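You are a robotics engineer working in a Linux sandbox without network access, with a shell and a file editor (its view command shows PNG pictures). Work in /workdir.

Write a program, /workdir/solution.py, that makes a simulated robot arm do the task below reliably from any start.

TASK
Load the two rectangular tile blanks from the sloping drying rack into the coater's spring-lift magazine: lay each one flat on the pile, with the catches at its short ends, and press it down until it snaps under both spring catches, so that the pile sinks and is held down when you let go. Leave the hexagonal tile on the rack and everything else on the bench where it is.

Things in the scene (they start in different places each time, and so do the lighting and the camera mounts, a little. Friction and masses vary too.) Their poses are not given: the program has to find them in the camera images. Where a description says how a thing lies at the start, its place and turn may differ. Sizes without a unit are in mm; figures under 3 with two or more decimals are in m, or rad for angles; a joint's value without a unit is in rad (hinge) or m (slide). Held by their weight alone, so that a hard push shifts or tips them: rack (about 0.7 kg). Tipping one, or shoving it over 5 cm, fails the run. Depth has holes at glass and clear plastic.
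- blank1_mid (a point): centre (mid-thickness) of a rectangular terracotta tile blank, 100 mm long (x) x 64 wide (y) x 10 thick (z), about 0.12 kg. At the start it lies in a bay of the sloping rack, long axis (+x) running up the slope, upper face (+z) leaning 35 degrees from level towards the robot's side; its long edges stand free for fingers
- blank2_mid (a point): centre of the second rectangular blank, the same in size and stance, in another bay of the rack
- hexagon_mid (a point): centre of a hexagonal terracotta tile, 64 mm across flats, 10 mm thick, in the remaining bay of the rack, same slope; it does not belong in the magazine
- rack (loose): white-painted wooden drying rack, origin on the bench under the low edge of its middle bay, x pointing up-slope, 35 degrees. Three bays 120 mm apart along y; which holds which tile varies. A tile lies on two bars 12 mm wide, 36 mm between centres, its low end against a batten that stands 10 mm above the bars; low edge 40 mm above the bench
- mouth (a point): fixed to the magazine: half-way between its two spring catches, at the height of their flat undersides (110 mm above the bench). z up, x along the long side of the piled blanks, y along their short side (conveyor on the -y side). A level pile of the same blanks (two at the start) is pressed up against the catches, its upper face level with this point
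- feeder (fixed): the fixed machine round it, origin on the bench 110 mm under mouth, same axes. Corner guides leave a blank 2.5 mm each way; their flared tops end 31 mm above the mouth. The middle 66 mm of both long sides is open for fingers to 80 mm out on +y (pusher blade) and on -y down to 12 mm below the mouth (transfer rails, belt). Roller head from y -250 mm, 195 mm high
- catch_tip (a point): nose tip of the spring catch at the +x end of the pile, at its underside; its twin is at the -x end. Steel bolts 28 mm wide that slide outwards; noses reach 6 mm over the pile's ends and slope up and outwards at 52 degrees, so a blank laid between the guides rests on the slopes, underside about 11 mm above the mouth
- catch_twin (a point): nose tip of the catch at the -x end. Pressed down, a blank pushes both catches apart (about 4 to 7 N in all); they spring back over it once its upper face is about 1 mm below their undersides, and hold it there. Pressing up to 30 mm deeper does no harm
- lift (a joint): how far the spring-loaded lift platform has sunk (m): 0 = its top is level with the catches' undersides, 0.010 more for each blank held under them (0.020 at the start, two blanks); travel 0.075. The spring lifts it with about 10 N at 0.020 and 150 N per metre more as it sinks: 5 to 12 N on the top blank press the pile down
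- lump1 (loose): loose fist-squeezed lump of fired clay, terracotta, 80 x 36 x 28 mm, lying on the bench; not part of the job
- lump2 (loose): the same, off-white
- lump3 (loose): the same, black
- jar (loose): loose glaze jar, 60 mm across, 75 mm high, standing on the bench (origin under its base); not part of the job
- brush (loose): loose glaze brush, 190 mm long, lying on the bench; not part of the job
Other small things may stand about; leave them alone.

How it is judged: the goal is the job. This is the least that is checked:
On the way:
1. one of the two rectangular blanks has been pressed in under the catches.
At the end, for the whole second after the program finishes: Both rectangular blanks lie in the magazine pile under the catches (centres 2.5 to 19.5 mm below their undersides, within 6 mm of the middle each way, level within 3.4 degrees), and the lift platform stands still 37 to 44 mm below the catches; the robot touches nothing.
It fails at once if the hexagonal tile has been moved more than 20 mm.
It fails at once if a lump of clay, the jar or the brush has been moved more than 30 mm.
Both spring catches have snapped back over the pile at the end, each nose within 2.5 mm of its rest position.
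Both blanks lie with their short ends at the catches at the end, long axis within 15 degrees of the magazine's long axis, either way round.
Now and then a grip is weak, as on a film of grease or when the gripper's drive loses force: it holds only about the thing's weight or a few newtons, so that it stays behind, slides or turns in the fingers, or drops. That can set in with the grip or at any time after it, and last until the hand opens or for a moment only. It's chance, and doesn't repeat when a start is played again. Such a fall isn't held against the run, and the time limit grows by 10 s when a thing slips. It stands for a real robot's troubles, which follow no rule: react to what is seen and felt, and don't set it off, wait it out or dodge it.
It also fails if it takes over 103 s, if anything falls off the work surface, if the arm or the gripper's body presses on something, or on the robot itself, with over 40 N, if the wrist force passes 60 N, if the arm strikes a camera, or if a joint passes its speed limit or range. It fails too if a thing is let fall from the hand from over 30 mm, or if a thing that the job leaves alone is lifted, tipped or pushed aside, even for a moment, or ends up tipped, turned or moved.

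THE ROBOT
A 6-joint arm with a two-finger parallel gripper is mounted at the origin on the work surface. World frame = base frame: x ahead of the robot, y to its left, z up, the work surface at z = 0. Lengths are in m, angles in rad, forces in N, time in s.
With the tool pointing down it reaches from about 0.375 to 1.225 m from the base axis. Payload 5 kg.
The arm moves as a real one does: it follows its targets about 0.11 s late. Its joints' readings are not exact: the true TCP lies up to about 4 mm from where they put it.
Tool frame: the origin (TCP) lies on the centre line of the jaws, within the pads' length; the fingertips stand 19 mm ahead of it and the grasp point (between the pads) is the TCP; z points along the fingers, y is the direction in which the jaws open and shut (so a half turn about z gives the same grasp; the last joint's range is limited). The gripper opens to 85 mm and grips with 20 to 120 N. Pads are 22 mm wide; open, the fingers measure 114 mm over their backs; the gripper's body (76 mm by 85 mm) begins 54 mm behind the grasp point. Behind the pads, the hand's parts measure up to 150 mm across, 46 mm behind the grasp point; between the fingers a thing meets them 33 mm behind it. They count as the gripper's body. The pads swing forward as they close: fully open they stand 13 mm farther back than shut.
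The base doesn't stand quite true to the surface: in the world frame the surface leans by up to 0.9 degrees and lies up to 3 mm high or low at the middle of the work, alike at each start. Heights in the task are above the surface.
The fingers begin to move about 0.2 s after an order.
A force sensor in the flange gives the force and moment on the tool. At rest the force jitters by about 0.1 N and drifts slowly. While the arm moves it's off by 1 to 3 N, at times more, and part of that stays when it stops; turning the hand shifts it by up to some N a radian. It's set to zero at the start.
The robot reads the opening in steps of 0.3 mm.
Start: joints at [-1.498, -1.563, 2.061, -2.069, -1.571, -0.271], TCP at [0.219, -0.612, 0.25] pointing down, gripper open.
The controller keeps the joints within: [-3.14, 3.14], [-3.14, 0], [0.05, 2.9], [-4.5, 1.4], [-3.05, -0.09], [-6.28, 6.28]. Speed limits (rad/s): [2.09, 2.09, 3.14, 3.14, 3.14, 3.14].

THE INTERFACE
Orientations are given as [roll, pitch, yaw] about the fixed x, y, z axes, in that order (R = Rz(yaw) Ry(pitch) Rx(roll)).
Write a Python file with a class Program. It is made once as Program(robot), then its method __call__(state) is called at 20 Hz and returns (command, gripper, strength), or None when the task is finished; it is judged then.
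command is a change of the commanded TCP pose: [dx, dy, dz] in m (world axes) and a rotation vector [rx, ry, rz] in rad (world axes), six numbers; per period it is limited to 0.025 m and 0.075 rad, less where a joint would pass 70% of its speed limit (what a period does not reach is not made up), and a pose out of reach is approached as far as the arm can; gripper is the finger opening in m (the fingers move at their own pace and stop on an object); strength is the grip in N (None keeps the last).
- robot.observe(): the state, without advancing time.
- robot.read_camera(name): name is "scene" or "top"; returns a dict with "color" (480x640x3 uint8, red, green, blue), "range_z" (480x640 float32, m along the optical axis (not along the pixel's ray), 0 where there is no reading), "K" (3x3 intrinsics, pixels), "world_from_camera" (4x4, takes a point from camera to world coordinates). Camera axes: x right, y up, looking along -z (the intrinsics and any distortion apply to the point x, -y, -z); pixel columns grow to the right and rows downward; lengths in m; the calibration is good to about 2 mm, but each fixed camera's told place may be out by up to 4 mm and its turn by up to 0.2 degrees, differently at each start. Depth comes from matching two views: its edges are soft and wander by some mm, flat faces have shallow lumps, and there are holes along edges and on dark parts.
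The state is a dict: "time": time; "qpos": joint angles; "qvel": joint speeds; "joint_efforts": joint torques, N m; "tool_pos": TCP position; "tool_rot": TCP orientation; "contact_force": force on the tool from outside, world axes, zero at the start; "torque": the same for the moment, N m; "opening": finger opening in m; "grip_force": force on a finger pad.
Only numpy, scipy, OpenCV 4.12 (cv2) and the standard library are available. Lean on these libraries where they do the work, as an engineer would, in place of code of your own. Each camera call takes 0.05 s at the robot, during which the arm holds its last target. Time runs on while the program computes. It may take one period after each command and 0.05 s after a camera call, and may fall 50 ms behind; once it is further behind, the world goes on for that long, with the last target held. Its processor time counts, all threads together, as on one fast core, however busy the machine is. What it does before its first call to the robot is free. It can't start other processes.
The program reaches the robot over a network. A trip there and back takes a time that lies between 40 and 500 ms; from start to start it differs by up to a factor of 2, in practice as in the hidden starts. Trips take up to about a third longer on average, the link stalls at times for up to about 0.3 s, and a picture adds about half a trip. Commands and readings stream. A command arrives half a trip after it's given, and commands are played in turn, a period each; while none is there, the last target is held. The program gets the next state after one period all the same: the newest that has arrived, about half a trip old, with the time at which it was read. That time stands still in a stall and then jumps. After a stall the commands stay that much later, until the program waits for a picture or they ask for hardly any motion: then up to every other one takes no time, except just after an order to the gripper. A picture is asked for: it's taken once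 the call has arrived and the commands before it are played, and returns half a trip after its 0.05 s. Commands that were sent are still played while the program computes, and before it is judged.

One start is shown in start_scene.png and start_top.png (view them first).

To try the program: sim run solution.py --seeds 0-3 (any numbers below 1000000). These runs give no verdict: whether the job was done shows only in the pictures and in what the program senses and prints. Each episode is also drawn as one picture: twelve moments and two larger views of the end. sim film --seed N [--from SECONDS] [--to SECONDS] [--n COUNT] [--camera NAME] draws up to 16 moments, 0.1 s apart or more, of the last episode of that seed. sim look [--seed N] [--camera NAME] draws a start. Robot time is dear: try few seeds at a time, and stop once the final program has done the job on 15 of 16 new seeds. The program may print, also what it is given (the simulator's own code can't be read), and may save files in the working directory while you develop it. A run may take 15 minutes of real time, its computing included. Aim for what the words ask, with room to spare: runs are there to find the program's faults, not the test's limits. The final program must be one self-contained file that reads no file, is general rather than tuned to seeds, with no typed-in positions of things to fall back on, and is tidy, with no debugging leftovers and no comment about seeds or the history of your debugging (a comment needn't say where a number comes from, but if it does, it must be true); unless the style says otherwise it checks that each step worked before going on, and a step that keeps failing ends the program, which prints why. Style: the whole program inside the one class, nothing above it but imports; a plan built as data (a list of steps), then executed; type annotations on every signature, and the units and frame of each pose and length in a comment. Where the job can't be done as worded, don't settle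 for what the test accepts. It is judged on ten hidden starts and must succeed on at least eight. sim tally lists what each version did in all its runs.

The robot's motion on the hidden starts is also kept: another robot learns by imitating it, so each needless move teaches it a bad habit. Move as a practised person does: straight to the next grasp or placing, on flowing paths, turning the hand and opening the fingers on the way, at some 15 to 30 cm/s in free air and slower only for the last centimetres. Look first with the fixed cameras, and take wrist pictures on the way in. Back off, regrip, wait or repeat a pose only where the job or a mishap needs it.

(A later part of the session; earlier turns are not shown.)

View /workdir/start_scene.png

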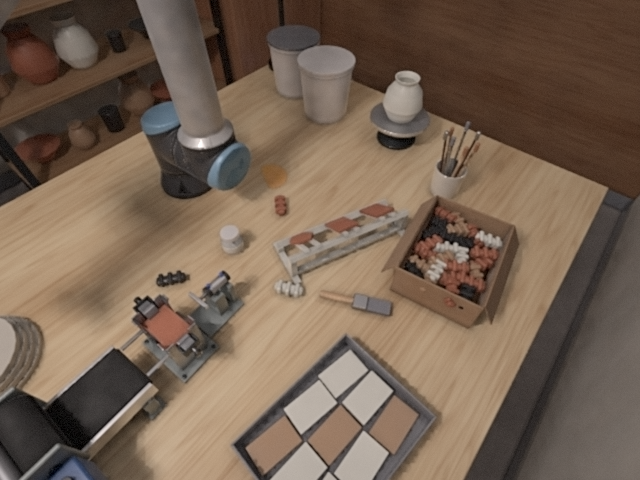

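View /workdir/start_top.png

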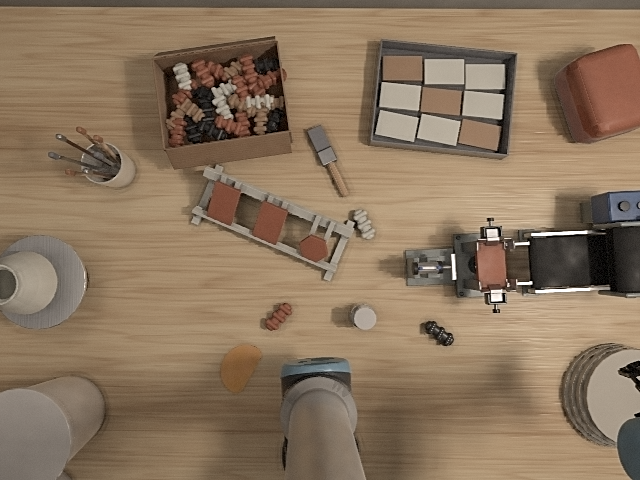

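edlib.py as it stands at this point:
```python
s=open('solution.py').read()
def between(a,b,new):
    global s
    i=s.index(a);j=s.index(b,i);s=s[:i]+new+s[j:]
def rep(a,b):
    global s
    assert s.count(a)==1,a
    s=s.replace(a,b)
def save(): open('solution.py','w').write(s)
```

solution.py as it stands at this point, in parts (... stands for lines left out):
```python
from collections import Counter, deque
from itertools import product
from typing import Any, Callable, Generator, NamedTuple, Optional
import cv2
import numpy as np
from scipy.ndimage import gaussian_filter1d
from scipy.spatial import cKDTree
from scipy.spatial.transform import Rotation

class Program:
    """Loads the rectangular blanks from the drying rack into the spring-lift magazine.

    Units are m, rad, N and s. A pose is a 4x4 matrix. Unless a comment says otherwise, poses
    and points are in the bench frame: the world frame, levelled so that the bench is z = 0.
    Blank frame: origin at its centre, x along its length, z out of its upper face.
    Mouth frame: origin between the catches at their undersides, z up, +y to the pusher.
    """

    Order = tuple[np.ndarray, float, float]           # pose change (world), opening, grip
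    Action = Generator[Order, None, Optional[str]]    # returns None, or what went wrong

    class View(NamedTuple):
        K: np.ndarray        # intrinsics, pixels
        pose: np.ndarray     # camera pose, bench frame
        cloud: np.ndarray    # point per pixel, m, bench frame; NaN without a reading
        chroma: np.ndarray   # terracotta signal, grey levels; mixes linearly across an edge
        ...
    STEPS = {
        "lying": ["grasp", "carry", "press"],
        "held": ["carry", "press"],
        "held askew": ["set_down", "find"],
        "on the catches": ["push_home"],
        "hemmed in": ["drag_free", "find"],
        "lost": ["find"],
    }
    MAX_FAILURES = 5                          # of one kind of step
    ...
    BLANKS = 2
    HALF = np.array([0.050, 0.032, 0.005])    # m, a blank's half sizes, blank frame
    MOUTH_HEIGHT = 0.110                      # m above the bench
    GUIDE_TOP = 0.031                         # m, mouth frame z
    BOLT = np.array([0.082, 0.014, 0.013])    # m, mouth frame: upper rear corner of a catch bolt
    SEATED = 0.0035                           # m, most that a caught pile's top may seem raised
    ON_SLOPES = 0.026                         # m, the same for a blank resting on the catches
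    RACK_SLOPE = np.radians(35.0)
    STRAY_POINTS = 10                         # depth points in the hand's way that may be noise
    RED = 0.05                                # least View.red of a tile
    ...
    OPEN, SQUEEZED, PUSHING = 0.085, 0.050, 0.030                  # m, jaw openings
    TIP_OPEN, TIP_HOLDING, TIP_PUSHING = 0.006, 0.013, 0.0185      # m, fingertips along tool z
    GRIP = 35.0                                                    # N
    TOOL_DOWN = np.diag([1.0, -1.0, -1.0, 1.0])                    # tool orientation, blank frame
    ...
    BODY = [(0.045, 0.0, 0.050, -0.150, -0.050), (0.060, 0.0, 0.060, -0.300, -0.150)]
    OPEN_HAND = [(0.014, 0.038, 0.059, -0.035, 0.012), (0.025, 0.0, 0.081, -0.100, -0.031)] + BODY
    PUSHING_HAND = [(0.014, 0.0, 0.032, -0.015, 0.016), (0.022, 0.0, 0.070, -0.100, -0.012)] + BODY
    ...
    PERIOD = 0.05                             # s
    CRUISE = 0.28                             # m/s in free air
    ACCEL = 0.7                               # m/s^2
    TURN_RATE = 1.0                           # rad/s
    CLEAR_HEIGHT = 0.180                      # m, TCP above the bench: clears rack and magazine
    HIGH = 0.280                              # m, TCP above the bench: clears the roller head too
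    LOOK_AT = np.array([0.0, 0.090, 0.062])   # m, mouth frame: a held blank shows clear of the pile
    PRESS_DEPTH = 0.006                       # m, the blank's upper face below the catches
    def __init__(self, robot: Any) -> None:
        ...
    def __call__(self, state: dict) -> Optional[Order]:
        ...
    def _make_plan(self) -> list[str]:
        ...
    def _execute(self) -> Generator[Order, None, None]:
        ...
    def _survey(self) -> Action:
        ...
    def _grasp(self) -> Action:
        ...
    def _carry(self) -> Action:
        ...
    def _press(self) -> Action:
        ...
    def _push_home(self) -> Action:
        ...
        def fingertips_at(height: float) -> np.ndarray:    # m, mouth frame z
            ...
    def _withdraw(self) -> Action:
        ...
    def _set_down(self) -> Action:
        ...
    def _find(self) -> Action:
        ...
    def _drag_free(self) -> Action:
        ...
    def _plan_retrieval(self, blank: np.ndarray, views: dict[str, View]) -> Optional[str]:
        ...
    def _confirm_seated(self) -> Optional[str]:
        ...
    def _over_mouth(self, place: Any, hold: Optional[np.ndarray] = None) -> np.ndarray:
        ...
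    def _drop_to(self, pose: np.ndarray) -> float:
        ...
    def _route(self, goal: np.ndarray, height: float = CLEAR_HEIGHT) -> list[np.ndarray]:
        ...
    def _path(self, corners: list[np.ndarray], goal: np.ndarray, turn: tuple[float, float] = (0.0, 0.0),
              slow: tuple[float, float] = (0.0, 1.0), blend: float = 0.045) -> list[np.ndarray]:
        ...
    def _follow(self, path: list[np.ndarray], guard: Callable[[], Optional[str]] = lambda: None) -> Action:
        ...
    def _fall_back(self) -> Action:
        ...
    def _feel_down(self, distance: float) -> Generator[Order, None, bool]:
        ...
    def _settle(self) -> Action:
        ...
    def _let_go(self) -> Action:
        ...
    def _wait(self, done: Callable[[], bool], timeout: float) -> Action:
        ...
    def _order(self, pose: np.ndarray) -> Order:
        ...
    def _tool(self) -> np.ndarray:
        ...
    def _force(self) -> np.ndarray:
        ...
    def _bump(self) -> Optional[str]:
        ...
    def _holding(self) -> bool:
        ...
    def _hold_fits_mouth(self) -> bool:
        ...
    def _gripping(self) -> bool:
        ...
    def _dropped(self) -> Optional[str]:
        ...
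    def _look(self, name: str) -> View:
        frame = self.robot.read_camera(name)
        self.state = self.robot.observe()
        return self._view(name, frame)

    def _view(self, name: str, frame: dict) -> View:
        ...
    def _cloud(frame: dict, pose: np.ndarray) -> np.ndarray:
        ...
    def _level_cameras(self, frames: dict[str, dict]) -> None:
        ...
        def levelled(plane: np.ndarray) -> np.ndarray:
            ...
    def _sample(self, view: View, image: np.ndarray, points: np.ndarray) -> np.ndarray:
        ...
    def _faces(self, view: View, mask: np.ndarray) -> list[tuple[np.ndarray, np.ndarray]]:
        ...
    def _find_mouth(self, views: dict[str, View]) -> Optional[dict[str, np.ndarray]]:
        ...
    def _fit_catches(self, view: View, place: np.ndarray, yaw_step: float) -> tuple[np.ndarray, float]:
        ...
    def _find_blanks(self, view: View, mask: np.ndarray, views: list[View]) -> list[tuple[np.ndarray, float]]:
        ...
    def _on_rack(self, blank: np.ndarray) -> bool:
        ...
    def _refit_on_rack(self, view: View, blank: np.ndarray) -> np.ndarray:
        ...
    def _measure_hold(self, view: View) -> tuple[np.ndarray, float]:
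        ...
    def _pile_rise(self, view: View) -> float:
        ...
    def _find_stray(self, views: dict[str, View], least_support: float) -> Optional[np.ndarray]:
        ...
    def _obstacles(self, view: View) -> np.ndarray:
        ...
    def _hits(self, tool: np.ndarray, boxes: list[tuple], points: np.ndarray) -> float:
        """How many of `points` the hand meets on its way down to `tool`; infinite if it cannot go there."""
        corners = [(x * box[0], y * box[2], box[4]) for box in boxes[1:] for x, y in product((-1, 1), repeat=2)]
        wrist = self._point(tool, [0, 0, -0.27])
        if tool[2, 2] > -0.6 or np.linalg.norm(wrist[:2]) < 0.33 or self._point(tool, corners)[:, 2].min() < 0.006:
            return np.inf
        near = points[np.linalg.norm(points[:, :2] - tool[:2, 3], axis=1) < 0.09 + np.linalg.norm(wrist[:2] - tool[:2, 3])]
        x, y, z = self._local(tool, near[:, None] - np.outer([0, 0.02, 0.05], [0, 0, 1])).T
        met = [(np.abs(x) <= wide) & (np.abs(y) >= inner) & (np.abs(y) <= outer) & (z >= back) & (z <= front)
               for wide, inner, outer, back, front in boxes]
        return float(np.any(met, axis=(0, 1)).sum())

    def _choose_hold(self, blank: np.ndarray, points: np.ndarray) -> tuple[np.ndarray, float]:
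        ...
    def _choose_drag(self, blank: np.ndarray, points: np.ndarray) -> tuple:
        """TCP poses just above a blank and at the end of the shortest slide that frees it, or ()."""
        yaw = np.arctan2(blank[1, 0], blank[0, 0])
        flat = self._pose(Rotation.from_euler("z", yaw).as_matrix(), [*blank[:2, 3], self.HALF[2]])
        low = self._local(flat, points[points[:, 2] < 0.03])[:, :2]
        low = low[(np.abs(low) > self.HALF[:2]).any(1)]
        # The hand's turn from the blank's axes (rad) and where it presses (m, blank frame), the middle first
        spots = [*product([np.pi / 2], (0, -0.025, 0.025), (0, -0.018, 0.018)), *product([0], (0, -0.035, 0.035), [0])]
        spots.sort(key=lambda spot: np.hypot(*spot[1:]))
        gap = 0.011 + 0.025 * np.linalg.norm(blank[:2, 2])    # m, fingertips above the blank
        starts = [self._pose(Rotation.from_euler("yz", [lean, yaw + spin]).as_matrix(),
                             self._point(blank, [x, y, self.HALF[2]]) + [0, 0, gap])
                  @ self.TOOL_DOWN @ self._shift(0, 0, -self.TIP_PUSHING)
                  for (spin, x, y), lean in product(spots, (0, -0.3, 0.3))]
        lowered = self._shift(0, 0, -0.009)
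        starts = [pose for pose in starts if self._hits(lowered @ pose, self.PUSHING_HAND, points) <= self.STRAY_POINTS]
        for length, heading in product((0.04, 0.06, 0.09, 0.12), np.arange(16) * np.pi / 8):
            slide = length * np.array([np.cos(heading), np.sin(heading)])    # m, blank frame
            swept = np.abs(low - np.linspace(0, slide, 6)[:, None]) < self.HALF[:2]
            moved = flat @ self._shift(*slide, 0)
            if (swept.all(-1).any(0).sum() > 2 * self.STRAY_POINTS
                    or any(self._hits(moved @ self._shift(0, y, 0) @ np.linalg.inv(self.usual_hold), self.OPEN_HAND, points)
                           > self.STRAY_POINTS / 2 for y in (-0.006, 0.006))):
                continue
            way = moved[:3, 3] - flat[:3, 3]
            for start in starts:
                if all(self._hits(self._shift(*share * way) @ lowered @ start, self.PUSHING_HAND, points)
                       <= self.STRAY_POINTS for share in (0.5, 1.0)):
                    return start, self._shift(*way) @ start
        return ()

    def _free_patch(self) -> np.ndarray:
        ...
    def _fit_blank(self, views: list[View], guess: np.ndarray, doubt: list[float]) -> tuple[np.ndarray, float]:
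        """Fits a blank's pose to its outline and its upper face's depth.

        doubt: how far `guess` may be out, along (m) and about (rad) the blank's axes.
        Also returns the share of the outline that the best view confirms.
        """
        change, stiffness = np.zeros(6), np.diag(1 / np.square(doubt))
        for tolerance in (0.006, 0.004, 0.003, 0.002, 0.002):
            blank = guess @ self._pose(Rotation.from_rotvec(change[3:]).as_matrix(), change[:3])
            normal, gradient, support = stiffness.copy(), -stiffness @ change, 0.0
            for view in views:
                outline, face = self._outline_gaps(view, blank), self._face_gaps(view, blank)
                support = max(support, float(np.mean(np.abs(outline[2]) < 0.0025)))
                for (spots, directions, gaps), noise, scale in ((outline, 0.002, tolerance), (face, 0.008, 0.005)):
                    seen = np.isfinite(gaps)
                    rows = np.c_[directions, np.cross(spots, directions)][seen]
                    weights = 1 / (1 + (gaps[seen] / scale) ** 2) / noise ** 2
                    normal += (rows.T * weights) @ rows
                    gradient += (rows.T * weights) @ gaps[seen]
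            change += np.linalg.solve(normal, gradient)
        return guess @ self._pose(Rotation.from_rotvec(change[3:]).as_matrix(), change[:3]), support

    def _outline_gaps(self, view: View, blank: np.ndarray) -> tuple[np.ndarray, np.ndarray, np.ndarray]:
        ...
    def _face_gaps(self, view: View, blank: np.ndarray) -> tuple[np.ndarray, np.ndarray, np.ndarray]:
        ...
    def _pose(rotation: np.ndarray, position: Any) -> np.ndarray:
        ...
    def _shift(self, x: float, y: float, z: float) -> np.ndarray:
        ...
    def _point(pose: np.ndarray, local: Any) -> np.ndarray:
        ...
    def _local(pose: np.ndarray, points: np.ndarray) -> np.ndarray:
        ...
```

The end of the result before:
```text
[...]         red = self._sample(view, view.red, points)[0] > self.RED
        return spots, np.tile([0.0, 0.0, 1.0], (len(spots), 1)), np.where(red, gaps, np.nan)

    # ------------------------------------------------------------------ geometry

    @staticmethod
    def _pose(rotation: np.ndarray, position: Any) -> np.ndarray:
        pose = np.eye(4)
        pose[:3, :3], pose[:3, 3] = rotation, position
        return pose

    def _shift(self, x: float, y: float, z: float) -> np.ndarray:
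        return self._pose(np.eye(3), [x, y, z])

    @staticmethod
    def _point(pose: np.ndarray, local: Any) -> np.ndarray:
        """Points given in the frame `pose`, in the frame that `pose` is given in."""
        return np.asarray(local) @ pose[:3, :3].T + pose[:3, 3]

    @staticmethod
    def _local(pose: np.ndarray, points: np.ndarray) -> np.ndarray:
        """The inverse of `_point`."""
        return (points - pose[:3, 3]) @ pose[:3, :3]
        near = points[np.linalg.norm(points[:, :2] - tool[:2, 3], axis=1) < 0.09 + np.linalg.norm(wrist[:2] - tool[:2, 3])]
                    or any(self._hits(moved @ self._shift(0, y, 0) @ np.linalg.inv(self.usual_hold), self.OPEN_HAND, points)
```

```bash
cd /workdir; cat > ed.py <<'E'
from edlib import *
rep('''        self.state = self.robot.observe()
''','''        self.state = self.robot.observe()
        self.forces.extend([self._force()] * self.forces.maxlen)    # older readings are stale now
''')
rep('''        near = points[np.linalg.norm(points[:, :2] - tool[:2, 3], axis=1) < 0.09 + np.linalg.norm(wrist[:2] - tool[:2, 3])]
''','''        span = 0.09 + np.linalg.norm(wrist[:2] - tool[:2, 3])    # m, the hand's extent seen from above
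        near = points[np.linalg.norm(points[:, :2] - tool[:2, 3], axis=1) < span]
''')
between("            if (swept.all(-1)","            way = moved",'''            grasps = (moved @ self._shift(0, y, 0) @ np.linalg.inv(self.usual_hold) for y in (-0.006, 0.006))
            if (swept.all(-1).any(0).sum() > 2 * self.STRAY_POINTS
                    or any(self._hits(tool, self.OPEN_HAND, points) > self.STRAY_POINTS / 2 for tool in grasps)):
                continue
''')
rep("# pose change (world), opening, grip","# pose change (m, rad, world axes), opening (m), grip (N)")
rep("Action = Generator[Order, None, Optional[str]]    # returns None, or what went wrong","Action = Generator[Order, None, Optional[str]]    # yields orders; returns None, or what went wrong")
rep("    Mouth frame: origin between the catches at their undersides, z up, +y to the pusher.\n","    Mouth frame: origin between the catches at their undersides, z up, +y to the pusher.\n    The support of a fitted blank is the share of its outline that a camera confirms.\n")
rep("        Also returns the share of the outline that the best view confirms.\n","        Returns the pose and its support in the best view.\n")
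rep("        wrist = self._point(tool, [0, 0, -0.27])\n","        wrist = self._point(tool, [0, 0, -0.27])    # m, bench frame; must keep away from the base's axis\n")
rep("        lift = ","        lift = ") if 0 else None
save()
E
python3 ed.py; sed -n 268,400p solution.py
cat > mv.py <<'E'
import glob,pickle,cv2,numpy as np
for f in sorted(glob.glob('logs/*.pkl')):
    d=pickle.load(open(f,'rb'));sc=[p for p in d['pics'] if p[0]=='scene']
    if d['log'][-1][0]['time']<20: continue
    from solution import Program
    p=Program(None);p.camera_poses=d['cams'];a,b=p._view('scene',sc[0][1]),p._view('scene',sc[-1][1])
    c=a.cloud;m=(c[...,2]>.03)&(c[...,2]<.13)&(c[...,0]>.42)&(c[...,0]<.68)&(c[...,1]>d['mouth'][1,3]+.22)&(c[...,1]<.5)&(abs(a.red-b.red)<.03)
    m=cv2.erode(m.astype('u1'),np.ones((3,3)))
    _,W=cv2.findTransformECC(a.light,b.light,np.eye(2,3,dtype='f4'),cv2.MOTION_TRANSLATION,(3,30,1e-5),m,1)
    print(f,'rack shift px',W[:,2].round(2))
E
python3 mv.py
```

```bash
cd /workdir; sim run solution.py --seeds 100-107
```

```text
        goal = self._pose(turn, [*self._free_patch(), 0.016 - lowest])
        path = self._path(self._route(goal, self.HIGH), goal, turn=(0.1, 0.1), slow=(0.05, 0.03))
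        final = 30    # periods: the slow last stretch
        yield from self._follow(path[:-final], self._dropped)
        if self._holding():
            if (yield from self._follow(path[-final:], self._bump)):
                yield from self._fall_back()
            else:
                yield from self._feel_down(0.02)
        yield from self._let_go()
        self.where = "lost"
        return None

    def _find(self) -> Action:
        """Looks for a lost blank: in its bay if the hand is still there, else with the arm swung aside."""
        self.opening = self.OPEN
        here = self.target[:3, 3]
        if self._on_rack(self.blanks[0]) and np.linalg.norm(here[:2] - self.blanks[0][:2, 3]) < 0.05:
            goal = self._pose(self.target[:3, :3], [*here[:2], self.CLEAR_HEIGHT])
            yield from self._follow(self._path([goal[:3, 3]], goal))
            views = {name: self._look(name) for name in self.camera_poses}
            blank = self._find_stray(views, 0.7)
            if blank is not None and self._on_rack(blank):
                return self._plan_retrieval(blank, views)
        for swing in (-0.5, 0.7):    # rad about the base
            aside = Rotation.from_euler("z", np.arctan2(here[1], here[0]) + swing).as_matrix()
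            goal = self._pose(aside, [0, 0, self.HIGH]) @ self._shift(0.5, 0, 0) @ self.TOOL_DOWN
            path = self._path(self._route(goal, self.HIGH), goal, turn=(self._drop_to(self.target), 0.0), blend=0.08)
            yield from self._follow(path)
            views = {name: self._look(name) for name in self.camera_poses}
            blank = self._find_stray(views, 0.45)
            if blank is not None:
                return self._plan_retrieval(blank, views)
        return "the blank is not in sight"

    def _drag_free(self) -> Action:
        """Slides a hemmed-in blank into the open under the fingertips."""
        start, end = self.drag
        self.where, self.opening = "lost", self.PUSHING
        path = self._path(self._route(start), start, turn=(0.0, self._drop_to(start)), slow=(0.02, 0.04))
        problem = yield from self._follow(path, self._bump)
        if problem:
            yield from self._fall_back()
            return problem
        yield from self._settle()
        rest = self._force()
        if not (yield from self._feel_down(0.025)):
            return "the fingertips did not meet the blank"
        height = self.target[2, 3] - 0.0006
        for pose in self._path([np.array([*end[:2, 3], height])], end, slow=(1.0, 0.04)):
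            force = self._force() - rest
            if np.linalg.norm(force) > 28.0:
                yield from self._fall_back()
                return "the blank does not slide"
            height += 6e-6 * (force[2] - 8.0)    # keep about 8 N on it
            yield self._order(self._pose(pose[:3, :3], [*pose[:2, 3], height]))
        goal = self._shift(0, 0, 0.03) @ self.target
        yield from self._follow(self._path([goal[:3, 3]], goal))
        return None

    def _plan_retrieval(self, blank: np.ndarray, views: dict[str, View]) -> Optional[str]:
        """Decides how to go on with a blank that has been found again."""
        place = self._local(self.mouth, blank[:3, 3])
        if np.all(np.abs(place) < [0.012, 0.009, 0.032]) and abs(blank[:3, 0] @ self.mouth[:3, 0]) > 0.94:
            self.where = "on the catches"
            return None
        points = np.vstack([self._obstacles(view) for view in views.values()] + self.felt)
        points = points[np.linalg.norm(points - blank[:3, 3], axis=1) < 0.25]
        points = points[(np.abs(self._local(blank, points)) > self.HALF + 0.004).any(1)]
        points = points[np.linalg.norm(self._local(self._tool(), points) - [0, 0, -0.1], axis=1) > 0.135]
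        hold, hits = self._choose_hold(blank, points)
        self.drag = self._choose_drag(blank, points) if hits > self.STRAY_POINTS and blank[2, 3] < 0.045 else ()
        if self.drag:
            self.where = "hemmed in"
        elif hits <= 1.5 * self.STRAY_POINTS:
            self.blanks[0], self.held, self.where = blank, hold, "lying"
            return None
        return "there is no room for the fingers at the blank"

    def _confirm_seated(self) -> Optional[str]:
        """Strikes the current blank off if the pile's top is level with the catches again."""
        rise = self._pile_rise(self._look("scene"))
        if abs(rise) < self.SEATED:
            self.blanks.pop(0)
            self.where, self.held = "lying", self.usual_hold.copy()
            return None
        self.where = "lost" if rise > self.ON_SLOPES else "on the catches"
        if np.isnan(rise):
            return "the pile's top is hidden"
        return f"the pile's top stands {1000 * rise:.0f} mm above the catches"

    # ------------------------------------------------------------------ motion

    def _over_mouth(self, place: Any, hold: Optional[np.ndarray] = None) -> np.ndarray:
        """TCP pose that puts a blank level and square at `place` (m, mouth frame).

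        hold: the blank's pose in the tool frame; by default as it is held now.
        """
        hold = self.held if hold is None else hold
        blank = self.mouth @ self._shift(*place)
        if blank[:3, 0] @ (self.target @ hold)[:3, 0] < 0:
            blank[:3, :2] *= -1
        return blank @ np.linalg.inv(hold)

    def _drop_to(self, pose: np.ndarray) -> float:
        """How far (m) a TCP pose lies below the crossing height."""
        return max(self.CLEAR_HEIGHT - pose[2, 3], 0.0)

    def _route(self, goal: np.ndarray, height: float = CLEAR_HEIGHT) -> list[np.ndarray]:
        """Corners of a way up, across at `height` (m) or more, and down to `goal`."""
        start, end = self.target[:3, 3], goal[:3, 3]
        if np.linalg.norm(end[:2] - start[:2]) < 0.003:
            return [end]
        return [np.array([*p[:2], height]) for p in (start, end) if p[2] < height - 0.01] + [end]

    def _path(self, corners: list[np.ndarray], goal: np.ndarray, turn: tuple[float, float] = (0.0, 0.0),
              slow: tuple[float, float] = (0.0, 1.0), blend: float = 0.045) -> list[np.ndarray]:
        """TCP poses, one per period, from the present target through rounded corners to `goal`.

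        turn: the first and last stretch (m) on which the hand does not turn.
        slow: the last stretch (m) and its speed (m/s).
        blend: how far (m) before and after a corner the path may bend.
        """
        nodes = [self.target[:3, 3]]
        nodes += [c for c, before in zip(corners, nodes + corners) if np.linalg.norm(c - before) > 1e-4]
        if len(nodes) == 1:
            return [goal]
        t = np.linspace(0, 1, 40)[:, None]
        line = [nodes[0]]
        for before, corner, after in zip(nodes, nodes[1:], nodes[2:]):
            a, b = (corner + d * min(0.5, blend / np.linalg.norm(d)) for d in (before - corner, after - corner))
            line += list((1 - t) ** 2 * a + 2 * t * (1 - t) * corner + t ** 2 * b)
        line = np.array(line + [nodes[-1]])
Traceback (most recent call last):
  File "/workdir/mv.py", line 9, in <module>
    _,W=cv2.findTransformECC(a.light,b.light,np.eye(2,3,dtype='f4'),cv2.MOTION_TRANSLATION,(3,30,1e-5),m,1)
        ~~~~~~~~~~~~~~~~~~~~^^^^^^^^^^^^^^^^^^^^^^^^^^^^^^^^^^^^^^^^^^^^^^^^^^^^^^^^^^^^^^^^^^^^^^^^^^^^^^^
cv2.error: OpenCV(4.12.0) /io/opencv/modules/video/src/ecc.cpp:589: error: (-7:Iterations do not converge) The algorithm stopped before its convergence. The correlation is going to be minimized. Images may be uncorrelated or non-overlapped in function 'findTransformECC'
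```

```text
seed 100: ran (24.48 s, 0.07 s of it while the program computed)
  peaks (forces smoothed over 0.04 s; joint_speed as a share of its limit): {'wrist_N': 8.29, 'joint_speed': 0.44}
  printed:
    Both blanks are held under the catches.
seed 101: ran (24.19 s)
  peaks (forces smoothed over 0.04 s; joint_speed as a share of its limit): {'wrist_N': 8.23, 'joint_speed': 0.46}
  printed:
    Both blanks are held under the catches.
seed 102: ran (25.77 s, 0.05 s of it while the program computed)
  peaks (forces smoothed over 0.04 s; joint_speed as a share of its limit): {'wrist_N': 8.13, 'joint_speed': 0.3}
  printed:
    Both blanks are held under the catches.
seed 103: ran (23.15 s, 0.06 s of it while the program computed)
  peaks (forces smoothed over 0.04 s; joint_speed as a share of its limit): {'wrist_N': 8.47, 'joint_speed': 0.34}
  printed:
    Both blanks are held under the catches.
seed 104: ran (20.43 s)
  peaks (forces smoothed over 0.04 s; joint_speed as a share of its limit): {'wrist_N': 10.18, 'joint_speed': 0.38}
  printed:
    Both blanks are held under the catches.
seed 105: ran (23.17 s, 0.07 s of it while the program computed)
  peaks (forces smoothed over 0.04 s; joint_speed as a share of its limit): {'wrist_N': 8.35, 'joint_speed': 0.35}
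  printed:
    Both blanks are held under the catches.
seed 106: stopped at 4.08 s: the arm or the gripper's body pressed on something with over 40 N (4.08 s)
  peaks (forces smoothed over 0.04 s; joint_speed as a share of its limit): {'wrist_N': 6.41, 'joint_speed': 0.53}
seed 107: ran (24.31 s)
  peaks (forces smoothed over 0.04 s; joint_speed as a share of its limit): {'wrist_N': 8.19, 'joint_speed': 0.35}
  printed:
    Both blanks are held under the catches.
seed 100 drawn, picture: /workdir/pics/film_35_100.png
seed 101 drawn, picture: /workdir/pics/film_35_101.png
seed 102 drawn, picture: /workdir/pics/film_35_102.png
seed 103 drawn, picture: /workdir/pics/film_35_103.png
seed 104 drawn, picture: /workdir/pics/film_35_104.png
seed 105 drawn, picture: /workdir/pics/film_35_105.png
seed 106 drawn, picture: /workdir/pics/film_35_106.png
seed 107 drawn, picture: /workdir/pics/film_35_107.png
8 run
```

View /workdir/pics/film_35_106.png

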